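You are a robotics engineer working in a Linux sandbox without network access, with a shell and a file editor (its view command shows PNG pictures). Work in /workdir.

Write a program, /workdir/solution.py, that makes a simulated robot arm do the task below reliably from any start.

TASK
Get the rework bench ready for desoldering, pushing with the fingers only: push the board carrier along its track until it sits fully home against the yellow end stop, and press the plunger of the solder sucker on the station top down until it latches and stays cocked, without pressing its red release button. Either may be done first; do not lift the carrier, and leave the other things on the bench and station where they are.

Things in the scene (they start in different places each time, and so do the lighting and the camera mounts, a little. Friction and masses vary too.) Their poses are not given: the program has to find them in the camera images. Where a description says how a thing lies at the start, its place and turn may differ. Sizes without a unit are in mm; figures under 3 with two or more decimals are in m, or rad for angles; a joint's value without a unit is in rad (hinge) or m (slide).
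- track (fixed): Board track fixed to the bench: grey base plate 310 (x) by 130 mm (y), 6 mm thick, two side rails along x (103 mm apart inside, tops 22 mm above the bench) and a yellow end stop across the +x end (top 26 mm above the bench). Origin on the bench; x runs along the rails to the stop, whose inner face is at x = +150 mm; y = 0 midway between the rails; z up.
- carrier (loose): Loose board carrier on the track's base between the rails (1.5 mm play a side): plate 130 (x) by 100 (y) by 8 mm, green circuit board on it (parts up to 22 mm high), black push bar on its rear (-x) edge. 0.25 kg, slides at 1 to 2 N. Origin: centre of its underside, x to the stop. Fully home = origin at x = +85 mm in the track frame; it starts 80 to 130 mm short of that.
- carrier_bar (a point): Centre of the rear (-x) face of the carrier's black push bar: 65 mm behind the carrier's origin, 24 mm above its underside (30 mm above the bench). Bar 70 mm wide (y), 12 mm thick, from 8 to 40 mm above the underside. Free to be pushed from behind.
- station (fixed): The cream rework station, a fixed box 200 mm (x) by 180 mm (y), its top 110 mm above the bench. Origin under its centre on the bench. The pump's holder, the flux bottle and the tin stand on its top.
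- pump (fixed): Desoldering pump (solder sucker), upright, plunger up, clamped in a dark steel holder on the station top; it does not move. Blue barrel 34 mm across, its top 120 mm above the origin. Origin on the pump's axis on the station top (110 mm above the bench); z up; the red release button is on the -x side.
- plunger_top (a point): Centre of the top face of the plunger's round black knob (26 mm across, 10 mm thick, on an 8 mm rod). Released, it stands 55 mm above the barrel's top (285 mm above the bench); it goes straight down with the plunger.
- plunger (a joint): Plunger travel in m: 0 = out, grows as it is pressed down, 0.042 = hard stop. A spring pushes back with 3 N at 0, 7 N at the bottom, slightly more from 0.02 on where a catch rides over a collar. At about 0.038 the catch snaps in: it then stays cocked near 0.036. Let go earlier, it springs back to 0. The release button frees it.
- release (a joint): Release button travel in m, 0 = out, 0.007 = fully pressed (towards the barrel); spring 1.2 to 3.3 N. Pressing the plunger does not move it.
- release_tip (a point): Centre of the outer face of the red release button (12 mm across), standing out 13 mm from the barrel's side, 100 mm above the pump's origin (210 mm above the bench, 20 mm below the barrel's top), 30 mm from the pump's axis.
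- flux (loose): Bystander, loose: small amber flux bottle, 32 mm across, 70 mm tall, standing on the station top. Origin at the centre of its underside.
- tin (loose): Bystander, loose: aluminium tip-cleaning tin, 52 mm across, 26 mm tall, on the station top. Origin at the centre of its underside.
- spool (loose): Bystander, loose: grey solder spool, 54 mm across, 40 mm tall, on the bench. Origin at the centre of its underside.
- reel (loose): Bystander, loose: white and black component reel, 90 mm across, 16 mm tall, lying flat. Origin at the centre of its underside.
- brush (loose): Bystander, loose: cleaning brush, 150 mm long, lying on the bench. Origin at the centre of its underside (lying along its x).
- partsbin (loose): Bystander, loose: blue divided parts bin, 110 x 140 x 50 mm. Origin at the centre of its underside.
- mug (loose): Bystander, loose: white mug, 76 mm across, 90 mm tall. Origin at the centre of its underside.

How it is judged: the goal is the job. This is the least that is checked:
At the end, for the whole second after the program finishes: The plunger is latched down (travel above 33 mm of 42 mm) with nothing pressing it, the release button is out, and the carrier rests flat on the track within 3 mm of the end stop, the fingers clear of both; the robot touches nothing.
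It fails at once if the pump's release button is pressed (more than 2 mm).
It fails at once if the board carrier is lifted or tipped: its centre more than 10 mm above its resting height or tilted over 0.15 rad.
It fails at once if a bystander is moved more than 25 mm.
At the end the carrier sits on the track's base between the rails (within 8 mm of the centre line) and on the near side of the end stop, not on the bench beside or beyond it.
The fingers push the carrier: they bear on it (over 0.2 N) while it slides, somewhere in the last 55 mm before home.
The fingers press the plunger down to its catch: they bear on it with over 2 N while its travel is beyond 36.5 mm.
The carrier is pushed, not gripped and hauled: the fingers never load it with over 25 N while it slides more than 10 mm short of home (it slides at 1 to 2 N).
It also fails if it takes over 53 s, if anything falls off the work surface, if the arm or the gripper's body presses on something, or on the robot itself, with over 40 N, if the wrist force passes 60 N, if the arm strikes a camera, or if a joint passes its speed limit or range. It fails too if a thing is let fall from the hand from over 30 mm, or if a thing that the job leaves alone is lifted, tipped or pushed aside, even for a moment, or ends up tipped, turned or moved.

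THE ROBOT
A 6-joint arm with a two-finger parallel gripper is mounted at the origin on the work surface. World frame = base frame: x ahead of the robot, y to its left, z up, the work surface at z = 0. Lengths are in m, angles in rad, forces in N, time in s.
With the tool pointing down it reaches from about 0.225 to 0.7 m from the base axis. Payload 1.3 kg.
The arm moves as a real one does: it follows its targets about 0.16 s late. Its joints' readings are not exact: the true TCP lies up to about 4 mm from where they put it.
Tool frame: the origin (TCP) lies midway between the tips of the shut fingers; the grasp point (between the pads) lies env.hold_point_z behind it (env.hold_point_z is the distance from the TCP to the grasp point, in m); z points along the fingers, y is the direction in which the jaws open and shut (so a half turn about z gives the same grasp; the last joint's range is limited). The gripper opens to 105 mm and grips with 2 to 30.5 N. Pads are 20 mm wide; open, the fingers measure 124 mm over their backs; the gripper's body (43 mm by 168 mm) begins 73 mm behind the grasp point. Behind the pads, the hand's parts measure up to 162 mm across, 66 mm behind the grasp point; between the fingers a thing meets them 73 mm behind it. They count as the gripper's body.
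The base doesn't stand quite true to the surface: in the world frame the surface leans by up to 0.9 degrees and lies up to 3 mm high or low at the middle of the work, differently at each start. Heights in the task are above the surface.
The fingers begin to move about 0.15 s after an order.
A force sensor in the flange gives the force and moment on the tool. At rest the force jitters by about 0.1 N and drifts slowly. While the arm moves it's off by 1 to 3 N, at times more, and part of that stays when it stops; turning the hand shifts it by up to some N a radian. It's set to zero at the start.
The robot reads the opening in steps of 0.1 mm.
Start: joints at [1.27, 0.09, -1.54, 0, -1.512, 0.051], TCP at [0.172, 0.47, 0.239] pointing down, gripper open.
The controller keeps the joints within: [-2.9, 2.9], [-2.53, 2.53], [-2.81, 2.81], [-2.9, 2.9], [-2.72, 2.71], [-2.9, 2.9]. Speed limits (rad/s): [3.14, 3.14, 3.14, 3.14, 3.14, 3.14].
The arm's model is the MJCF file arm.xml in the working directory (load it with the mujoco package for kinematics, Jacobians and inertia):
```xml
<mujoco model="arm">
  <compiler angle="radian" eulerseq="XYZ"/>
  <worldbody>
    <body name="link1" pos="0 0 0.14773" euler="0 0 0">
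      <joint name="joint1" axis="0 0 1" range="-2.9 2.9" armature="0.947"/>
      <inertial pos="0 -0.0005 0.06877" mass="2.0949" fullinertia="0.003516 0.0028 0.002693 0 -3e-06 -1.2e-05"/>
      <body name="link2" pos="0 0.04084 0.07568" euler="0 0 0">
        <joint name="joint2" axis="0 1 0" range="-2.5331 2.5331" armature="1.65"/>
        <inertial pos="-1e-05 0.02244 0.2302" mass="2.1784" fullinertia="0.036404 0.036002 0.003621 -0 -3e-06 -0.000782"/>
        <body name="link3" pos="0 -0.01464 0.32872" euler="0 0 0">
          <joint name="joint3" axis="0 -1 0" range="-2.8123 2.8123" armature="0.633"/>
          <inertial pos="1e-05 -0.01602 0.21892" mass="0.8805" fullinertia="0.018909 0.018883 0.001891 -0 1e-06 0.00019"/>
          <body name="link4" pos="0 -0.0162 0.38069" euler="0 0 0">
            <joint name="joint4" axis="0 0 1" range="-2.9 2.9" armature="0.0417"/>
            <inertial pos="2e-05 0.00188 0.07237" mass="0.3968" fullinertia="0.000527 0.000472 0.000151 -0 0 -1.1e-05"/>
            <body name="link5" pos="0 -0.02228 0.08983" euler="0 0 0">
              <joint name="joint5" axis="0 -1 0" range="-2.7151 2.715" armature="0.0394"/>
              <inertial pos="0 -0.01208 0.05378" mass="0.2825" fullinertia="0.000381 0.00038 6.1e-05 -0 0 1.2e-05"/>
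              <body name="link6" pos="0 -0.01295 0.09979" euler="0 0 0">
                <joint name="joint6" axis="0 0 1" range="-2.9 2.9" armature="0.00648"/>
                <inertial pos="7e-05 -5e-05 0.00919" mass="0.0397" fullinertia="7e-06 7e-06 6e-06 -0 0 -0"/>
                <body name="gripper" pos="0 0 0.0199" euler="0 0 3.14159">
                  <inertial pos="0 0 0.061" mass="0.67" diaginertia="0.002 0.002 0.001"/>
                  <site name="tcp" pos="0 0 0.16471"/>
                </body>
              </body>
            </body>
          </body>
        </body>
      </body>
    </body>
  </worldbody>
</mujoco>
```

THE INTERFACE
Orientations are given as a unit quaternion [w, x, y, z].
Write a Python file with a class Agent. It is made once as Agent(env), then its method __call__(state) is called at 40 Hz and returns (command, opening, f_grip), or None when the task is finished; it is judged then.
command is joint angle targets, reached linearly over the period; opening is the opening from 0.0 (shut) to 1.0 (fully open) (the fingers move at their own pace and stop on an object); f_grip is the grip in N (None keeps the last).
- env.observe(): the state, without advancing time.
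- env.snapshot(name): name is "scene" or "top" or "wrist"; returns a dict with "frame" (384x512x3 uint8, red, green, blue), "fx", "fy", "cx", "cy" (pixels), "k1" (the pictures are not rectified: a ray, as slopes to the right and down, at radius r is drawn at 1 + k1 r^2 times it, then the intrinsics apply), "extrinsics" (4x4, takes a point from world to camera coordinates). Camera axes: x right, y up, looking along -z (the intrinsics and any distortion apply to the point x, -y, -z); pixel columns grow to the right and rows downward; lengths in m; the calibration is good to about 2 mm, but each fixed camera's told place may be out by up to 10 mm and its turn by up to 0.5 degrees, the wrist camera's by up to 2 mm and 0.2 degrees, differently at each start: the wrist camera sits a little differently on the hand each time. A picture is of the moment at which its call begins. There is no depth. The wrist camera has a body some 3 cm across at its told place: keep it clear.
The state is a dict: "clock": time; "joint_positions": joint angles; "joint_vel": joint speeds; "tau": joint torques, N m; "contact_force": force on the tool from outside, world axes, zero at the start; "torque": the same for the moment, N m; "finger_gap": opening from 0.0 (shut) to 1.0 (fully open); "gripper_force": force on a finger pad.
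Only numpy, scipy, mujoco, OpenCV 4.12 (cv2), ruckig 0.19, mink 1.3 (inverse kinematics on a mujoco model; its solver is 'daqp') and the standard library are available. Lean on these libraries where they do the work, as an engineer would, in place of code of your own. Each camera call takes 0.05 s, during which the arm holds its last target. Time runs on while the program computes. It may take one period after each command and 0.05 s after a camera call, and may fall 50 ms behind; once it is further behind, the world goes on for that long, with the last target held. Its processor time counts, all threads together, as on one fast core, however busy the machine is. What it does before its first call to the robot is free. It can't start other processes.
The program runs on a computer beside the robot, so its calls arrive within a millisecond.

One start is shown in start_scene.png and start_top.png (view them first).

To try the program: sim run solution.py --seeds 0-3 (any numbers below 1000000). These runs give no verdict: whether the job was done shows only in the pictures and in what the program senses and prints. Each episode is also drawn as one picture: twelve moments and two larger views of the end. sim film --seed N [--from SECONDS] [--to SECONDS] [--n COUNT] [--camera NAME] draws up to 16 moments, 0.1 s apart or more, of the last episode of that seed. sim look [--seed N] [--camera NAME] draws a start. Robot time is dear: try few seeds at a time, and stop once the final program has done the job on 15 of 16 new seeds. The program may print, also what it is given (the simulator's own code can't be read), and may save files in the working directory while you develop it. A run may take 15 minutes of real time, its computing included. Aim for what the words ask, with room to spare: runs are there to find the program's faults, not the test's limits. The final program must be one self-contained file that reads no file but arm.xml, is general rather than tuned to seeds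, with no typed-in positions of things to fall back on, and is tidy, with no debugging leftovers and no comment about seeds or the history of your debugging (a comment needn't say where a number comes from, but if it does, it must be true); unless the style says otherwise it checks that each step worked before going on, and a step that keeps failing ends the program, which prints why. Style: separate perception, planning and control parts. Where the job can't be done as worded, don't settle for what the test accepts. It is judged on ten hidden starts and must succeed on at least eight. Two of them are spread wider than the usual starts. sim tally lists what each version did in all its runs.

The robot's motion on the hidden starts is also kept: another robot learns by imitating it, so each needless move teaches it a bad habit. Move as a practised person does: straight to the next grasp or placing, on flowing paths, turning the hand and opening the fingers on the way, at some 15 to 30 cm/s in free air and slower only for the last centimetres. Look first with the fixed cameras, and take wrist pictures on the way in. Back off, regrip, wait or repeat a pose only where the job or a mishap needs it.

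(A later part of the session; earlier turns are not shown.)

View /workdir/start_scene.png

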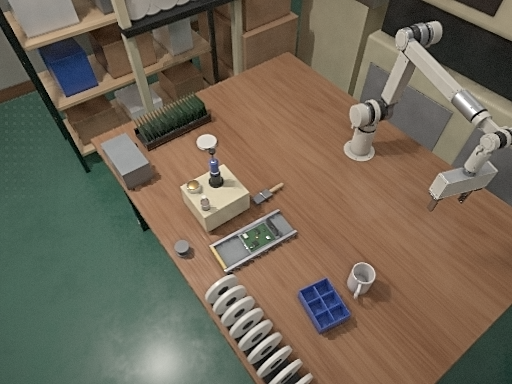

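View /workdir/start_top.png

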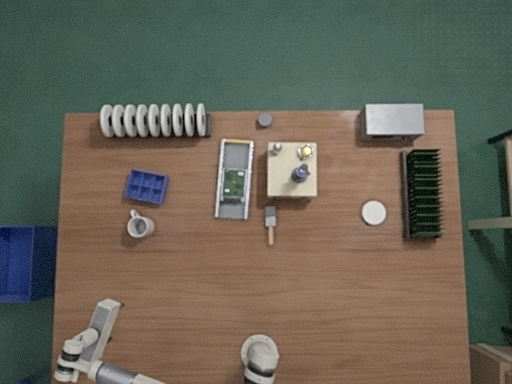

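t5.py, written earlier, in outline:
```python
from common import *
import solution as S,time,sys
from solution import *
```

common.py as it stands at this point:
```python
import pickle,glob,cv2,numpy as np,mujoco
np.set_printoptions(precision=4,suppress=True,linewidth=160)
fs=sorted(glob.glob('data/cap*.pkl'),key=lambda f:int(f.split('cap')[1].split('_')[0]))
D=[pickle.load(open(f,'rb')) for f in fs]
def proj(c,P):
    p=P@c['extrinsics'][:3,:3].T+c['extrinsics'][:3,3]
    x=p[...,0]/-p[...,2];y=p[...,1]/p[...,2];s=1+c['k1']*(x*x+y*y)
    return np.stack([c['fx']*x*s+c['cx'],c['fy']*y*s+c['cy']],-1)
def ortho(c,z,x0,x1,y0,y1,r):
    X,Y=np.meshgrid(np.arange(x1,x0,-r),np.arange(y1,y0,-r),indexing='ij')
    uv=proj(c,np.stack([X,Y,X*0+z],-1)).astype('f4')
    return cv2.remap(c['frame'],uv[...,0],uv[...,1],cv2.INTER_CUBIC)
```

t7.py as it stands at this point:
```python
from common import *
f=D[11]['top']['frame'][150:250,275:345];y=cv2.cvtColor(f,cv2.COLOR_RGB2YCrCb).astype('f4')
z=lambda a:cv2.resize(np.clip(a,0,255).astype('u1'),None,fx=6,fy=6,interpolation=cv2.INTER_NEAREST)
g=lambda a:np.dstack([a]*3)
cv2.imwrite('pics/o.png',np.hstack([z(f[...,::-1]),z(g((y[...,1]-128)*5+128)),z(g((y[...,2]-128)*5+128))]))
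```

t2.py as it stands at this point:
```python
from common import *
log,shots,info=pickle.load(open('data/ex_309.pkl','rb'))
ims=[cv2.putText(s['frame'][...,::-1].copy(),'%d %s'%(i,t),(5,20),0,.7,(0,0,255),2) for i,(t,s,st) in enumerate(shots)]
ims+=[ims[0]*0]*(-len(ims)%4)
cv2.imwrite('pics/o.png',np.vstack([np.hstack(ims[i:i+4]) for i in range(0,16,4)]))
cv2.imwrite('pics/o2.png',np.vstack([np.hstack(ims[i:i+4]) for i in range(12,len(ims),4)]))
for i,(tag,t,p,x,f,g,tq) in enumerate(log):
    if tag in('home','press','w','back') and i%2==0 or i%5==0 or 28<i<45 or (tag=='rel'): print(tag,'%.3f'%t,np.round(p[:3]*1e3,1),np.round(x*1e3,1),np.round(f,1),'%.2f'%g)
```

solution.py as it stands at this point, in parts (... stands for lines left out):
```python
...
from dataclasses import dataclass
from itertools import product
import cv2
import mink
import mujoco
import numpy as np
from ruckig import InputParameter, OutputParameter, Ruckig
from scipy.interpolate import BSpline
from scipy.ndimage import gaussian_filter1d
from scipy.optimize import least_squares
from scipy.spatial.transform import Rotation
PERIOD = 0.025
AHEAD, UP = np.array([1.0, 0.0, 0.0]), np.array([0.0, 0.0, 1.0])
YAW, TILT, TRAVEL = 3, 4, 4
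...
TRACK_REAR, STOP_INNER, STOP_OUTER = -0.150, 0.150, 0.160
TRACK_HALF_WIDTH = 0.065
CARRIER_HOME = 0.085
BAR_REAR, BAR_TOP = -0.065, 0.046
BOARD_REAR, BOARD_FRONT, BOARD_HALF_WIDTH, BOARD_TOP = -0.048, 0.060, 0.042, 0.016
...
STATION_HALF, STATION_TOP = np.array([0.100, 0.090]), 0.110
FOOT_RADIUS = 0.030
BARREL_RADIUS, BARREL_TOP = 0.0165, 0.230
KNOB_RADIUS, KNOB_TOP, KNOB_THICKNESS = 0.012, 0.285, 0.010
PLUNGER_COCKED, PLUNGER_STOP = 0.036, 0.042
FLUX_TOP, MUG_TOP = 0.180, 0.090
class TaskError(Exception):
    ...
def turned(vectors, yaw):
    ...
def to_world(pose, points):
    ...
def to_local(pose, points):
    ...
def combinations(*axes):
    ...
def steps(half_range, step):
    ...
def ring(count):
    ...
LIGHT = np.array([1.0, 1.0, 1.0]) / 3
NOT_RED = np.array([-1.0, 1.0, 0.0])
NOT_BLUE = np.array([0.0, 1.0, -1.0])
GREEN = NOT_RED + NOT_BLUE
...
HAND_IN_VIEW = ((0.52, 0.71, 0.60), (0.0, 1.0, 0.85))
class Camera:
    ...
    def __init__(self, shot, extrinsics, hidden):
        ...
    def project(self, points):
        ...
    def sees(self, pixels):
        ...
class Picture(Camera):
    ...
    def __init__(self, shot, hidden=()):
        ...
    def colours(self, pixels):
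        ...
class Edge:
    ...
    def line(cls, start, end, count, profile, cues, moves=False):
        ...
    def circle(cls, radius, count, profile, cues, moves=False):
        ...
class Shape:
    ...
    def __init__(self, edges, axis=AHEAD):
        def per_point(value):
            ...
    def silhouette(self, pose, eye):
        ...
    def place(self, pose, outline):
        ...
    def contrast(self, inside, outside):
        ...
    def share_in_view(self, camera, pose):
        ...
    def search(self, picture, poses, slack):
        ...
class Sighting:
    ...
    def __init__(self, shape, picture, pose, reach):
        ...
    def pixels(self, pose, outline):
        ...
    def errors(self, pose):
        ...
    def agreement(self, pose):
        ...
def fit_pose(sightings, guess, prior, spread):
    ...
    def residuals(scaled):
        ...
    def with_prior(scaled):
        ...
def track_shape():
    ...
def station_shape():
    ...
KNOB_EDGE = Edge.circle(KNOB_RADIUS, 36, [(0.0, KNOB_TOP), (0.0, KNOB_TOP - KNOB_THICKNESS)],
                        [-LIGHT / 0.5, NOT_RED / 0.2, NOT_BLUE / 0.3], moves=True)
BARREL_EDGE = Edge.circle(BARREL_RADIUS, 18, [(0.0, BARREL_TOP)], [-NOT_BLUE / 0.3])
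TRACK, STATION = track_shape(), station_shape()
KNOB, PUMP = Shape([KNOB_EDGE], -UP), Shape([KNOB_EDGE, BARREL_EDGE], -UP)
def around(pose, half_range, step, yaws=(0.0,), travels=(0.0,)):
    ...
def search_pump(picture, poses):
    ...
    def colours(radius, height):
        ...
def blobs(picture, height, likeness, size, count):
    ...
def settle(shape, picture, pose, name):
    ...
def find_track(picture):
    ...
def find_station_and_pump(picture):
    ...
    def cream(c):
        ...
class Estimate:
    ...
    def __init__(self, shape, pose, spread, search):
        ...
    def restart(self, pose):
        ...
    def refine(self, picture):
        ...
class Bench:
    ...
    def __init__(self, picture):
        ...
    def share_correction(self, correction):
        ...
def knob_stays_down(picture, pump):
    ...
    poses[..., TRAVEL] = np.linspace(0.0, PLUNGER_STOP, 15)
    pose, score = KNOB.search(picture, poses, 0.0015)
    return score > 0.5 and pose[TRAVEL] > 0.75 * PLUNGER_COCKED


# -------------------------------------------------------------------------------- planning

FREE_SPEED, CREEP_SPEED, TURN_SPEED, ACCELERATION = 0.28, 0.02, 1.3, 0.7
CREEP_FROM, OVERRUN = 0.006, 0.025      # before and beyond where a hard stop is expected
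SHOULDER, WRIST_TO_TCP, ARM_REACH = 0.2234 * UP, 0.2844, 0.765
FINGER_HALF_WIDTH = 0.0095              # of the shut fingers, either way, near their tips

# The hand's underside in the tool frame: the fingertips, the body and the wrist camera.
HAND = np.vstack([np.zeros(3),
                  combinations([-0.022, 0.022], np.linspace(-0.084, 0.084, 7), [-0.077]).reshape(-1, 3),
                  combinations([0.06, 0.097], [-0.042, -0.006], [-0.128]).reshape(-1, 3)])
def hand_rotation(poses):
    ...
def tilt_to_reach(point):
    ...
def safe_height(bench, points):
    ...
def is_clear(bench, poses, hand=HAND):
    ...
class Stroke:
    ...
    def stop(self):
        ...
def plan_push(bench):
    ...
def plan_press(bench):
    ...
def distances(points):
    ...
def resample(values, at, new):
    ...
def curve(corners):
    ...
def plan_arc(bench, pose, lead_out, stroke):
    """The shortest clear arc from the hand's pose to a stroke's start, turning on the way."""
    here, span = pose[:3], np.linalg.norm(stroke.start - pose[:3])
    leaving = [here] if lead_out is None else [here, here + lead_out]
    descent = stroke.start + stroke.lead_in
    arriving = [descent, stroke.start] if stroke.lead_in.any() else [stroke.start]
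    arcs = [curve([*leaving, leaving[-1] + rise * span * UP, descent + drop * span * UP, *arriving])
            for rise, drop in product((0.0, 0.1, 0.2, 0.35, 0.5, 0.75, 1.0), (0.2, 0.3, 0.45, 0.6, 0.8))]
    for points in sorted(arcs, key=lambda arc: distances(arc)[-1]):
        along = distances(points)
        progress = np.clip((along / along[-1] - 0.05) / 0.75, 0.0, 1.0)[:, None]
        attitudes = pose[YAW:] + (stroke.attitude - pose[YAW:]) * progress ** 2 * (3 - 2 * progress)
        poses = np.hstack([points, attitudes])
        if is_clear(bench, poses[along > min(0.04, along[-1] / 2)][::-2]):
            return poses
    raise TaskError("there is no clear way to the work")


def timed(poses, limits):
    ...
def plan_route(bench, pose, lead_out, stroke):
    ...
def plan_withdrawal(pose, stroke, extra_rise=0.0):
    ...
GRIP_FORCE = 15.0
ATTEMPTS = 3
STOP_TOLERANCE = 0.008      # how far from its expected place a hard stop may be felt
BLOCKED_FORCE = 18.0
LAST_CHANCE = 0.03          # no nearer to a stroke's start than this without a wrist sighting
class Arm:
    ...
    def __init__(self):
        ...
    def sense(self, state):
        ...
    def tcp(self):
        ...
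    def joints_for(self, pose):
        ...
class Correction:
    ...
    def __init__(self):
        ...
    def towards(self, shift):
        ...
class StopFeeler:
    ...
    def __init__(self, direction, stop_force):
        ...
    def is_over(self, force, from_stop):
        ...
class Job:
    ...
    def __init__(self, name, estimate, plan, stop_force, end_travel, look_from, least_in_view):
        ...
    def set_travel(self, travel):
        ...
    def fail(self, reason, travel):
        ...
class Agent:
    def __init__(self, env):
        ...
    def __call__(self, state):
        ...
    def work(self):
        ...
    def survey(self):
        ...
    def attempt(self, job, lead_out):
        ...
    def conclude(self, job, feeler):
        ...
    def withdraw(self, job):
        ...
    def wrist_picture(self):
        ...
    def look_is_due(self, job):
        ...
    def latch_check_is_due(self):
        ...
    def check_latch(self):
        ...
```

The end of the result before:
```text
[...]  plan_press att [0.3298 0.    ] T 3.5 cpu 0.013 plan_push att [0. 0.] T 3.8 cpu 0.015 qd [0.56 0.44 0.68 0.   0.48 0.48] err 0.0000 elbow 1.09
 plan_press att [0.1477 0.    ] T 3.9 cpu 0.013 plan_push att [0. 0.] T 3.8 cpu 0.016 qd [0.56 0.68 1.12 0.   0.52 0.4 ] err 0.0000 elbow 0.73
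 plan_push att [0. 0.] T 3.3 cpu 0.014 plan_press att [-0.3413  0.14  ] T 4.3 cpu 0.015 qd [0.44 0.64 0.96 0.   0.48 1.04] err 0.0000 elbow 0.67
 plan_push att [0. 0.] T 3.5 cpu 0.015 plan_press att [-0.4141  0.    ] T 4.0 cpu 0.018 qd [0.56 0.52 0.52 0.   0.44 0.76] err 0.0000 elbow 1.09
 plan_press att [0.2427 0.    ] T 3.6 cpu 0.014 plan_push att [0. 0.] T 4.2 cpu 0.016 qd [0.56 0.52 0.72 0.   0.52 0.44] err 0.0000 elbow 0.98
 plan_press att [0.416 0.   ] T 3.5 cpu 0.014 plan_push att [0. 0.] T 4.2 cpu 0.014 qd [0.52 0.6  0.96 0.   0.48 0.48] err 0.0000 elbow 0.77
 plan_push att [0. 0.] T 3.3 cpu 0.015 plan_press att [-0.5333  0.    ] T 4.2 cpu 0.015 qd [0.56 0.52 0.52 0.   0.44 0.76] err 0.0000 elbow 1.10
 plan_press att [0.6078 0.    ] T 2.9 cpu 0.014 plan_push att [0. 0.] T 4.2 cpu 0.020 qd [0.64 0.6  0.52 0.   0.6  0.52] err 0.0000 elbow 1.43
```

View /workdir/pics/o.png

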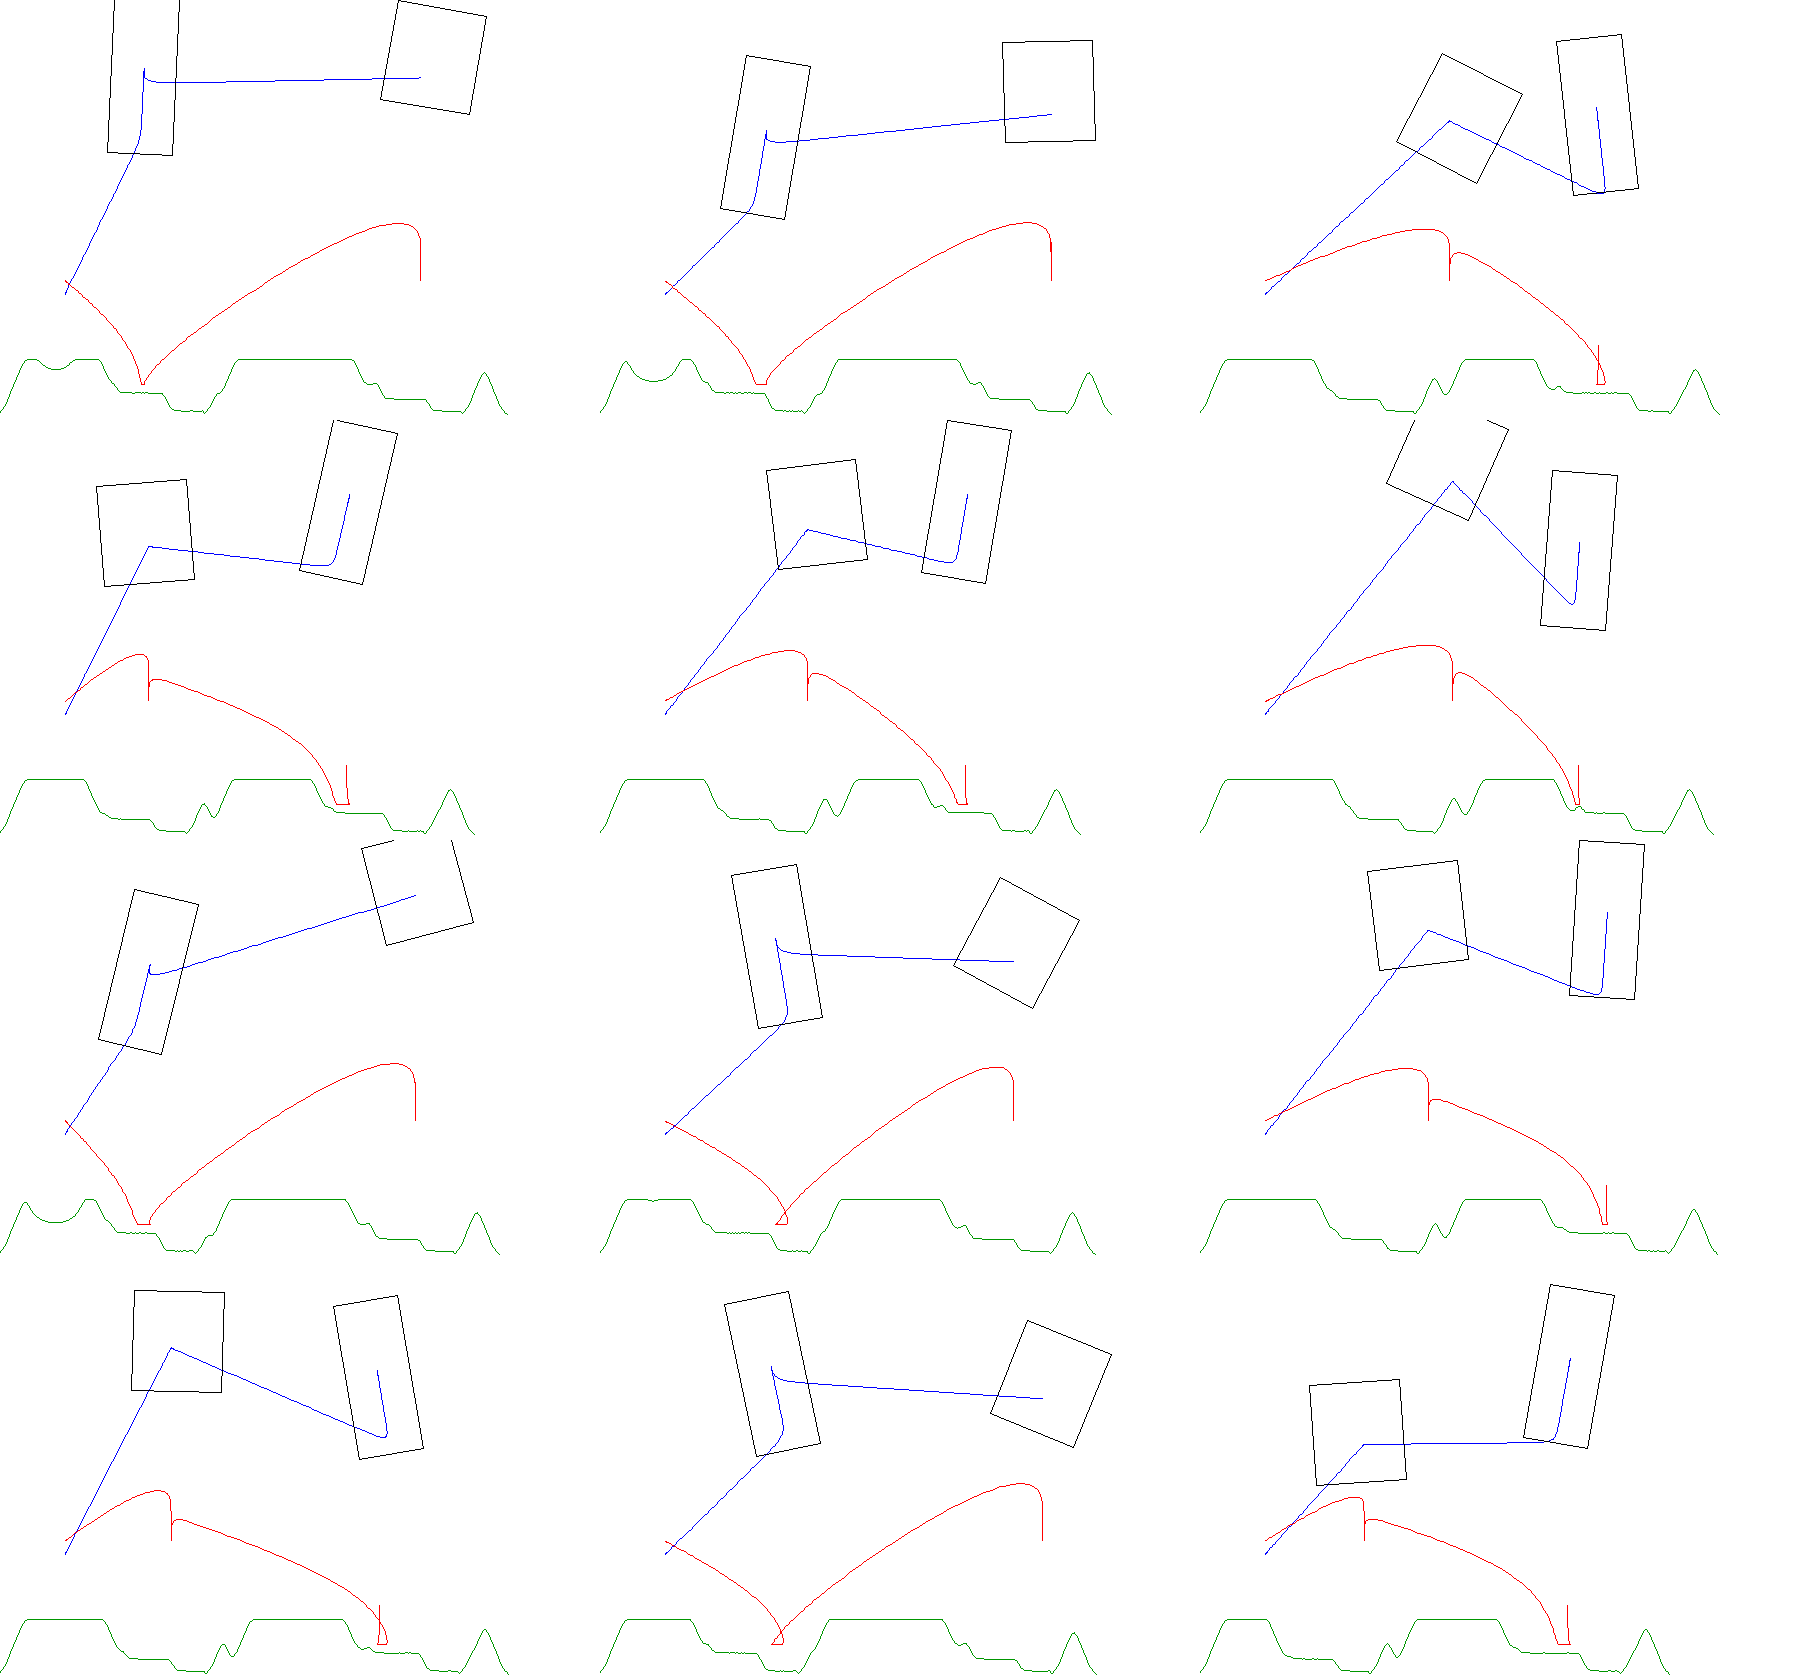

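```bash
cd /workdir; python - <<'E'
s=open('solution.py').read()
s=s.replace("""    leaving = [here] if lead_out is None else [here, here + lead_out]
""","""    leaving = [here] if lead_out is None else [here, here + lead_out]
    rises = (0.0, 0.1, 0.2, 0.35, 0.5, 0.75, 1.0)[len(leaving) - 1:]
""").replace("product((0.0, 0.1, 0.2, 0.35, 0.5, 0.75, 1.0), (0.2","product(rises, (0.2").replace("0.28, 0.02, 1.3, 0.7","0.28, 0.02, 1.8, 0.7")
open('solution.py','w').write(s)
E
cat > wrap.txt <<'E'

import pickle, time
_Agent=Agent; _refine=Estimate.refine; _over=StopFeeler.is_over; _ksd=knob_stays_down
R3=lambda a:np.round(np.asarray(a)*1e3,1)
def refine(s,p):
    n=len(s.sightings); o=s.pose; t=time.process_time(); _refine(s,p)
    print(' look','T' if s.shape is TRACK else 'P','t=%.2f'%NOW[0],'ok' if len(s.sightings)>n else 'FAIL',R3(s.pose-o),'agree',[round(float(x.agreement(s.pose)),2) for x in s.sightings],'cpu %.3f'%(time.process_time()-t))
Estimate.refine=refine
def over(s,f,d):
    r=_over(s,f,d)
    if r: print(' stop t=%.2f'%NOW[0],R3(d),'depth',R3(s.depths[-1]),'load %.1f'%(s.forces[-1]-np.median(s.forces[:7])),s.fault)
    return r
StopFeeler.is_over=over
def knob_stays_down(p,pump):
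    poses = around(pump, 0.001, 0.001)[:, None] + np.zeros((15, 5)); poses[..., TRAVEL] = np.linspace(0.0, PLUNGER_STOP, 15)
    q,sc=KNOB.search(p,poses,.0015); print(' latch t=%.2f'%NOW[0],R3(q[4]),round(float(sc),2)); return _ksd(p,pump)
NOW=[0]
class Env:
    def __init__(s,e): s.e=e; s.shots=[]
    def snapshot(s,n): r=s.e.snapshot(n); s.shots.append((n,NOW[0],r)); return r
class Agent(_Agent):
    def __init__(s,env): super().__init__(Env(env)); s.log=[]
    def __call__(s,st):
        NOW[0]=st['clock']; r=super().__call__(st)
        s.log.append((st['clock'],*s.arm.pose,*s.arm.tcp,*st['contact_force']))
        if r is None:
            for n in('wrist','top'): s.env.snapshot(n)
            key='%d_%d'%tuple(s.bench.station[:2]*1e3) if s.bench else 'x%d'%time.time()
            print(' key',key,'track',s.bench and R3(s.bench.track.pose),'pump',s.bench and R3(s.bench.pump.pose))
            pickle.dump((np.array(s.log),s.env.shots,s.bench and s.bench.track.pose,s.bench and s.bench.pump.pose),open('data/run_%s.pkl'%key,'wb'))
        return r
E
cat solution.py wrap.txt > dev.py; sim run dev.py --seeds 20-23
```

```text
seed 20: ran (10.36 s, 0.06 s of it while the program computed)
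  peaks (forces smoothed over 0.04 s; joint_speed as a share of its limit): {'wrist_N': 15.98, 'joint_speed': 0.22}
  printed:
     look T t=1.56 ok [ 3.7 10.3  2.9 -9.8 -0.8] agree [1.0] cpu 0.024
     look T t=1.86 ok [ 0.6 -0.5 -1.   1.   0.2] agree [0.97, 0.97] cpu 0.021
     stop t=3.83 [-0.1  0.1  0.3] depth -0.1 load 8.5 None
     look P t=5.96 ok [-5.5 -0.   5.8 -0.  -0. ] agree [0.76] cpu 0.020
     look P t=6.33 ok [ 0.8  0.6  0.9 -0.  -0. ] agree [0.8, 0.91] cpu 0.020
     stop t=7.98 [ 1.1 -0.4 -1.3] depth 1.3 load 10.3 None
     latch t=8.91 36.0 0.72
    The carrier is home and the plunger is cocked.
     key 550_-269 track [511.9 216.3   1.9 237.7  85. ] pump [ 515.  -257.1    6.7   -0.    36. ]
seed 21: ran (9.98 s, 0.06 s of it while the program computed)
  peaks (forces smoothed over 0.04 s; joint_speed as a share of its limit): {'wrist_N': 17.01, 'joint_speed': 0.22}
  printed:
     look P t=1.83 ok [-5.5 -9.3  5.8 -0.  -0. ] agree [0.91] cpu 0.014
     look P t=2.13 ok [ 0.2  0.5  0.5  0.  -0. ] agree [0.93, 0.83] cpu 0.016
     stop t=3.61 [-0.1  0.2 -0.8] depth 0.8 load 11.8 None
     latch t=4.33 33.0 0.96
     look T t=5.11 ok [-3.9 -0.3  9.1  0.6  1.7] agree [1.0] cpu 0.024
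     look T t=5.48 ok [ 0.3 -0.2  0.   0.6 -0.1] agree [1.0, 1.0] cpu 0.024
     stop t=7.58 [-0.2 -1.1  0.7] depth -0.0 load 6.7 None
    The carrier is home and the plunger is cocked.
     key 479_91 track [ 621.8 -225.6    9.2 -196.5   85. ] pump [450.1  92.4   6.3   0.   36. ]
seed 22: ran (11.98 s, 0.06 s of it while the program computed)
  peaks (forces smoothed over 0.04 s; joint_speed as a share of its limit): {'wrist_N': 15.62, 'joint_speed': 0.2}
  printed:
    Pushing the carrier, attempt 1: the wrist camera did not find it
     look T t=3.16 ok [ 2.6  2.5  2.9 -1.1 -0.1] agree [1.0] cpu 0.024
     look T t=3.53 ok [-0.2 -0.  -0.2 -0.7  0.3] agree [1.0, 1.0] cpu 0.020
     stop t=5.63 [0.5 0.6 0.3] depth 0.6 load 7.8 None
     look P t=7.66 ok [ 1.2 -0.4  2.1  0.  -0. ] agree [0.83] cpu 0.016
     look P t=8.01 ok [ 0.7  0.5  0.8 -0.  -0. ] agree [0.89, 0.89] cpu 0.020
     stop t=9.61 [ 0.5 -0.2 -0.3] depth 0.3 load 10.0 None
     latch t=10.53 36.0 0.89
    The carrier is home and the plunger is cocked.
     key 583_-250 track [585.8 204.7   2.7 161.8  85. ] pump [ 555.9 -231.5    3.    -0.    36. ]
seed 23: ran (10.3 s, 0.05 s of it while the program computed)
  peaks (forces smoothed over 0.04 s; joint_speed as a share of its limit): {'wrist_N': 15.99, 'joint_speed': 0.22}
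  printed:
     look P t=1.55 ok [-2.3  5.4  2.7  0.  -0. ] agree [0.91] cpu 0.016
     look P t=1.88 ok [-0.4  1.9  2.5 -0.  -0. ] agree [0.83, 0.87] cpu 0.019
     stop t=3.48 [ 1.2 -0.5 -2.3] depth 2.3 load 11.4 None
     latch t=4.22 33.0 0.98
     look T t=5.50 ok [4.5 0.  9.6 2.7 0.3] agree [0.98] cpu 0.020
     look T t=5.90 ok [ 0.5 -0.5 -0.4 -0.1 -0.1] agree [0.98, 0.93] cpu 0.023
     stop t=7.90 [ 0.6 -0.7  0.4] depth 0.7 load 7.2 None
    The carrier is home and the plunger is cocked.
     key 544_279 track [ 559.  -212.9    9.3 -150.8   85. ] pump [506.6 283.    5.2   0.   36. ]
seed 20 drawn, picture: /workdir/pics/film_17_20.png
seed 21 drawn, picture: /workdir/pics/film_17_21.png
seed 22 drawn, picture: /workdir/pics/film_17_22.png
seed 23 drawn, picture: /workdir/pics/film_17_23.png
4 run
```

```bash
cd /workdir; cat > t9.py <<'E'
from t5 import *
import sys
rows=[];pl=[]
for k in sys.argv[1:]:
    L,shots,tr,pu=pickle.load(open('data/run_%s.pkl'%k,'rb'))
    ims=[]
    for n,t,s in shots[2:-1]:
        im=s['frame'][...,::-1].copy();cv2.putText(im,'%s %.2f'%(k,t),(5,20),0,.6,(0,0,255),2);ims.append(cv2.resize(im,(320,240),interpolation=cv2.INTER_AREA))
    rows.append(np.hstack((ims+[ims[0]*0]*6)[:6]))
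    im=np.full((300,1920,3),255,'u1');f=lambda a,b:np.stack([a,b],1).astype('i4');t=L[:,0]*170
    v=np.linalg.norm(np.diff(L[:,6:9],axis=0),axis=1)/np.diff(L[:,0])
    for P,c in((f(t[1:],295-v*700),(0,150,0)),(f(t,295-L[:,8]*700),(255,0,0)),(f(t,150+L[:,9]*5),(0,0,255)),(f(t,150-L[:,11]*5),(255,0,255))):cv2.polylines(im,[P],False,c)
    pl.append(im)
cv2.imwrite('pics/o.png',np.vstack(rows));cv2.imwrite('pics/o2.png',np.vstack(pl))
E
python t9.py 550_-269 479_91 583_-250 544_279
```

View /workdir/pics/o.png

View /workdir/pics/o2.png

View /workdir/pics/film_17_21.png

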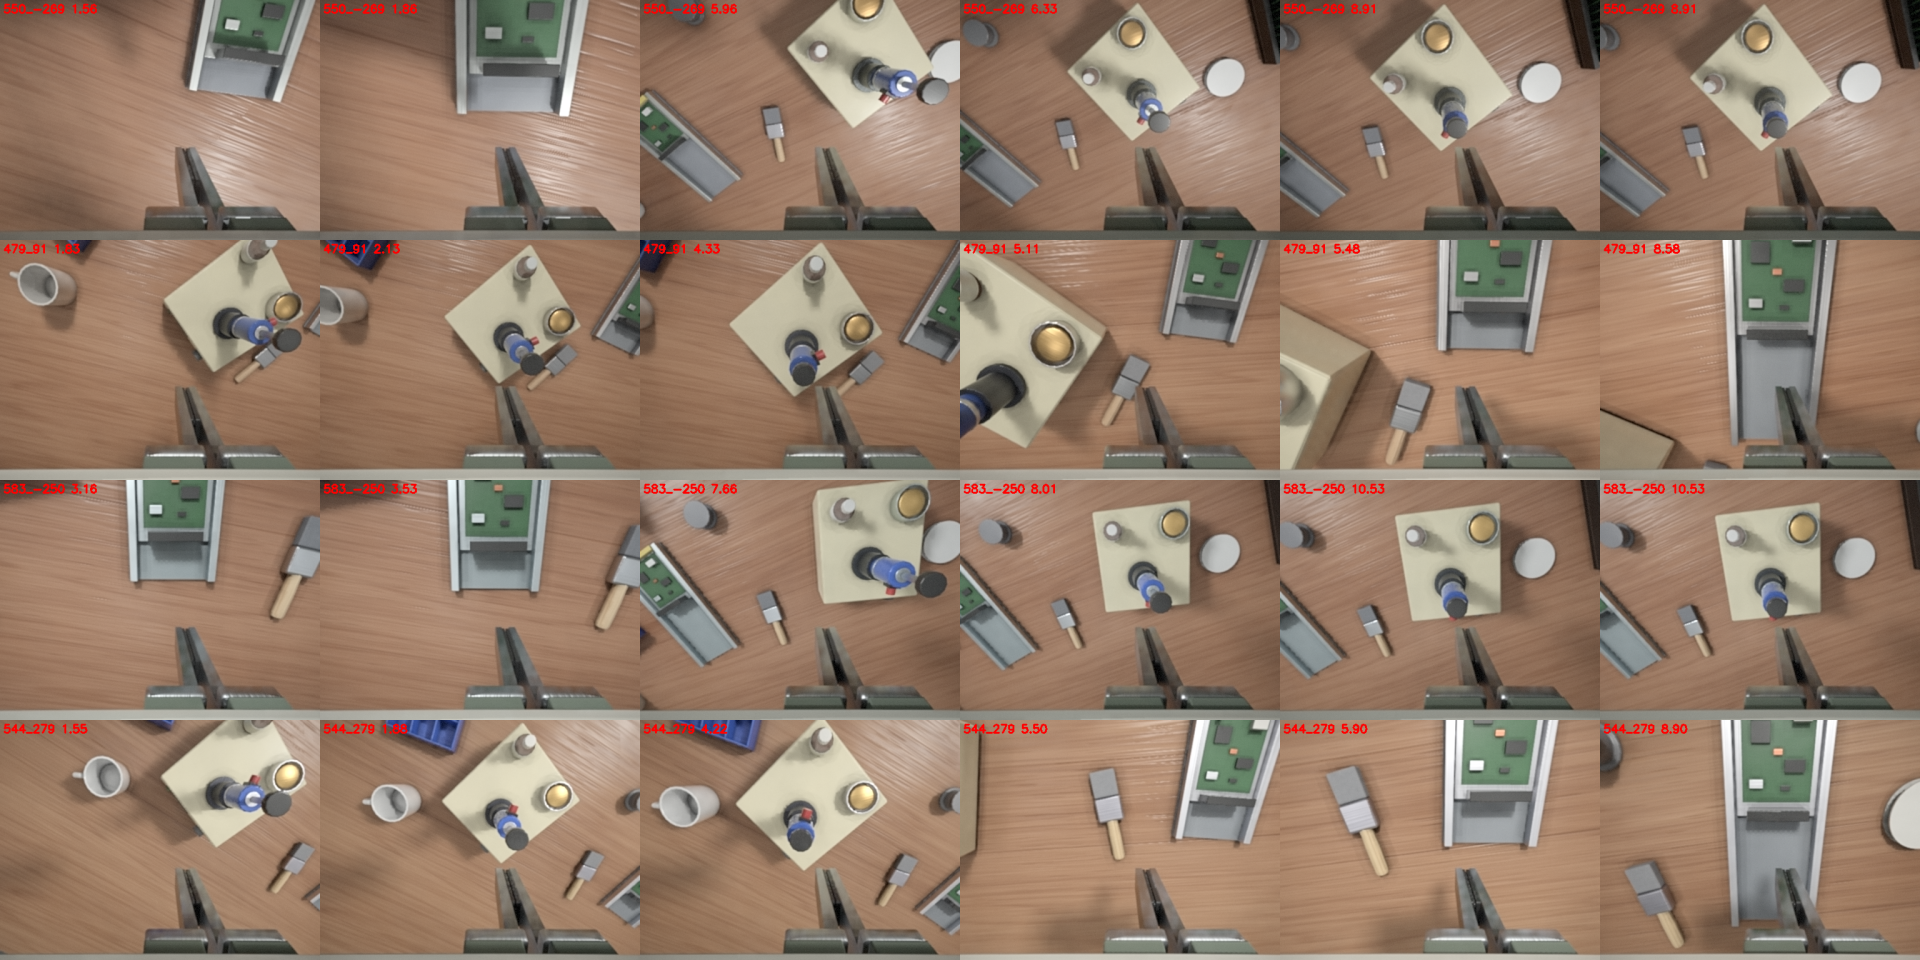

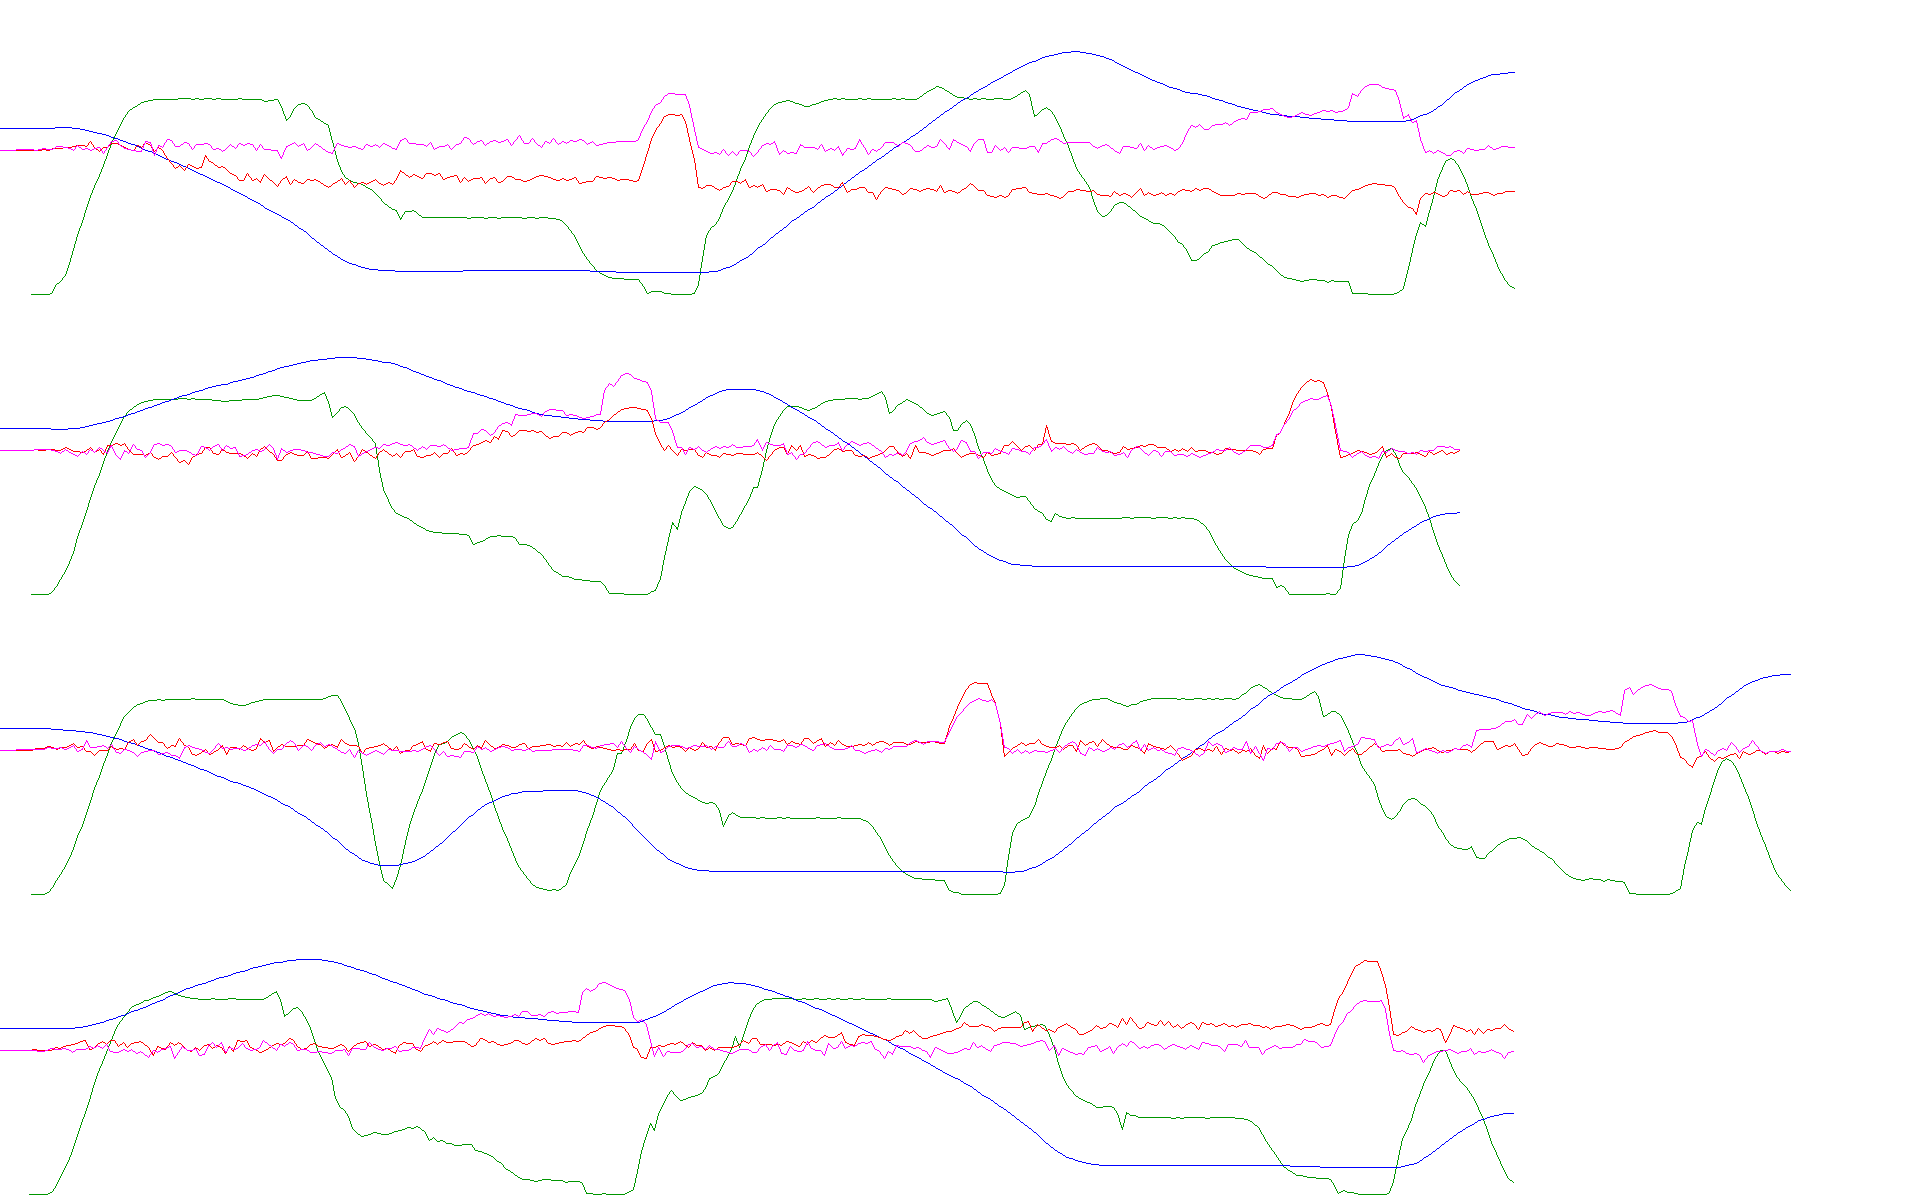

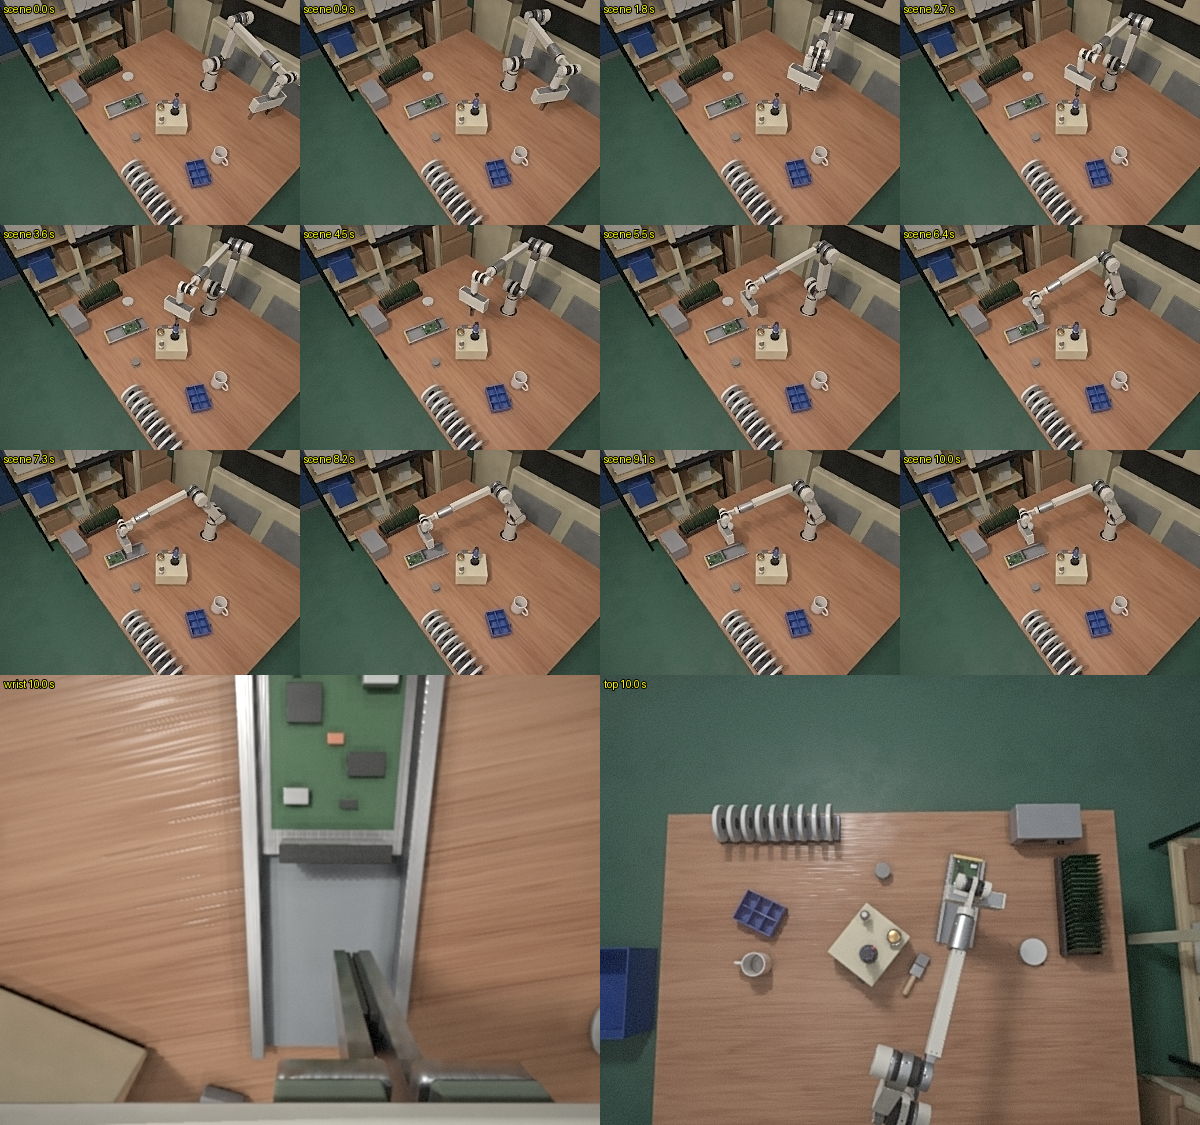

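```bash
cd /workdir; cat > mc.py <<'E'
from common import *
from solution import *
import solution as S, sys, types
rng=np.random.default_rng(0)
arm0=Arm();arm0.sense(D[0]['state']);shot=D[0]['wrist'];X=shot['extrinsics']@arm0.frame
def frame(p):
    T=np.eye(4);T[:3,:3]=hand_rotation(p);T[:3,3]=p[:3];return T
res={'push':[],'press':[]};errs={};turns=[];qd=0;ike=0
n=0
while n<400:
    side=rng.choice([-1,1])
    tr=np.array([rng.uniform(.44,.66),side*rng.uniform(.06,.36),0,rng.uniform(-.45,.45),rng.uniform(-.05,.01)])
    st=np.array([rng.uniform(.38,.72),-side*rng.uniform(.04,.36),0,rng.uniform(-.7,.7),0])
    P=to_local(st,to_world(tr,combinations(np.linspace(-.15,.16,30),np.linspace(-.065,.065,5),[0]).reshape(-1,3)))
    if np.linalg.norm(np.maximum(abs(P[:,:2])-STATION_HALF,0),axis=1).min()<.012: continue
    n+=1
    pu=np.r_[to_world(st,np.array([rng.uniform(-.05,0),rng.uniform(-.035,.035),0])),0,0]
    b=types.SimpleNamespace(station=st,track=Estimate(TRACK,tr,[1]*5,None),pump=Estimate(PUMP,pu,[1]*5,None))
    pose=arm0.pose;lead=None;arm=Arm() if n%8==0 else None
    if arm: arm.sense(D[0]['state'])
    try:
      for nm,e,pl,trv,dist,least in sorted([('push',b.track,plan_push,.085,.22,float(sys.argv[1])),('press',b.pump,plan_press,.036,.13,.9)],key=lambda j:np.linalg.norm(j[1].pose[:2]-pose[:2])):
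        s=pl(b);r=plan_route(b,pose,lead,s);k0=np.linalg.norm(r[:,:3]-s.start,axis=1).argmin();al=distances(r);gate=np.argmax(al[k0]-al<LAST_CHANCE)
        if nm=='push':turns.append(round(np.degrees(s.attitude[0]-tr[3])))
        first=None
        for k in range(k0):
            a=r[max(k-7,0)]
            if np.linalg.norm(a[:3]-s.start)<dist and e.shape.share_in_view(Camera(shot,X@np.linalg.inv(frame(a)),HAND_IN_VIEW),e.pose)>least: first=k;break
        res[nm].append((gate-first)/40 if first is not None else -9)
        if res[nm][-1]<.1: print(nm,res[nm][-1],tr,pu[:2],s.attitude,lead is None)
        k=np.argmax(((r[:,:3]-s.stop)@s.direction>.005)&(np.arange(len(r))>len(r)-70));r=r[:k];pose=r[-1];lead=s.lead_out;e.pose[4]=trv
        if arm:
            q=[]
            for p in r:q.append(arm.joints_for(p).copy());ike=max(ike,np.linalg.norm(arm.target.data.site_xpos[0]-p[:3]))
            qd=max(qd,abs(np.diff(q,axis=0)).max()*40)
    except TaskError as x: errs[str(x)]=errs.get(str(x),0)+1;print(nm,x,tr,st,pu[:2])
for k,v in res.items():print(k,np.percentile(v,[0,2,10,50,90]))
print(errs,np.unique(turns,return_counts=True),qd,ike)
E
python mc.py .45 | tail -4;python mc.py .33 | tail -30
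```

```text
push -0.025 [ 0.5472  0.3407  0.     -0.0624 -0.0326] [ 0.6296 -0.3434] [-0.0624  0.    ] True
push [-0.15  -0.075 -0.025  0.6    0.7  ]
press [-9.     0.2    0.25   0.275  0.375]
{'there is no clear way to the work': 1} (array([-60, -45, -15,   0,  30,  75]), array([  1,   4,   1, 390,   2,   1])) 1.4334335397879938 7.879758673076309e-08
press -9 [0.5703 0.1221 0.     0.0991 0.085 ] [ 0.3757 -0.0521] [-0.1377  0.    ] False
push there is no clear way to the work [ 0.5084 -0.0716  0.     -0.3149 -0.0215] [0.4081 0.1435 0.     0.1291 0.    ] [0.4037 0.1238]
push [0.2   0.225 0.325 0.6   0.7  ]
press [-9.     0.2    0.25   0.275  0.375]
{'there is no clear way to the work': 1} (array([-60, -45, -15,   0,  30,  75]), array([  1,   4,   1, 390,   2,   1])) 1.4334335397879938 7.879758673076309e-08
```

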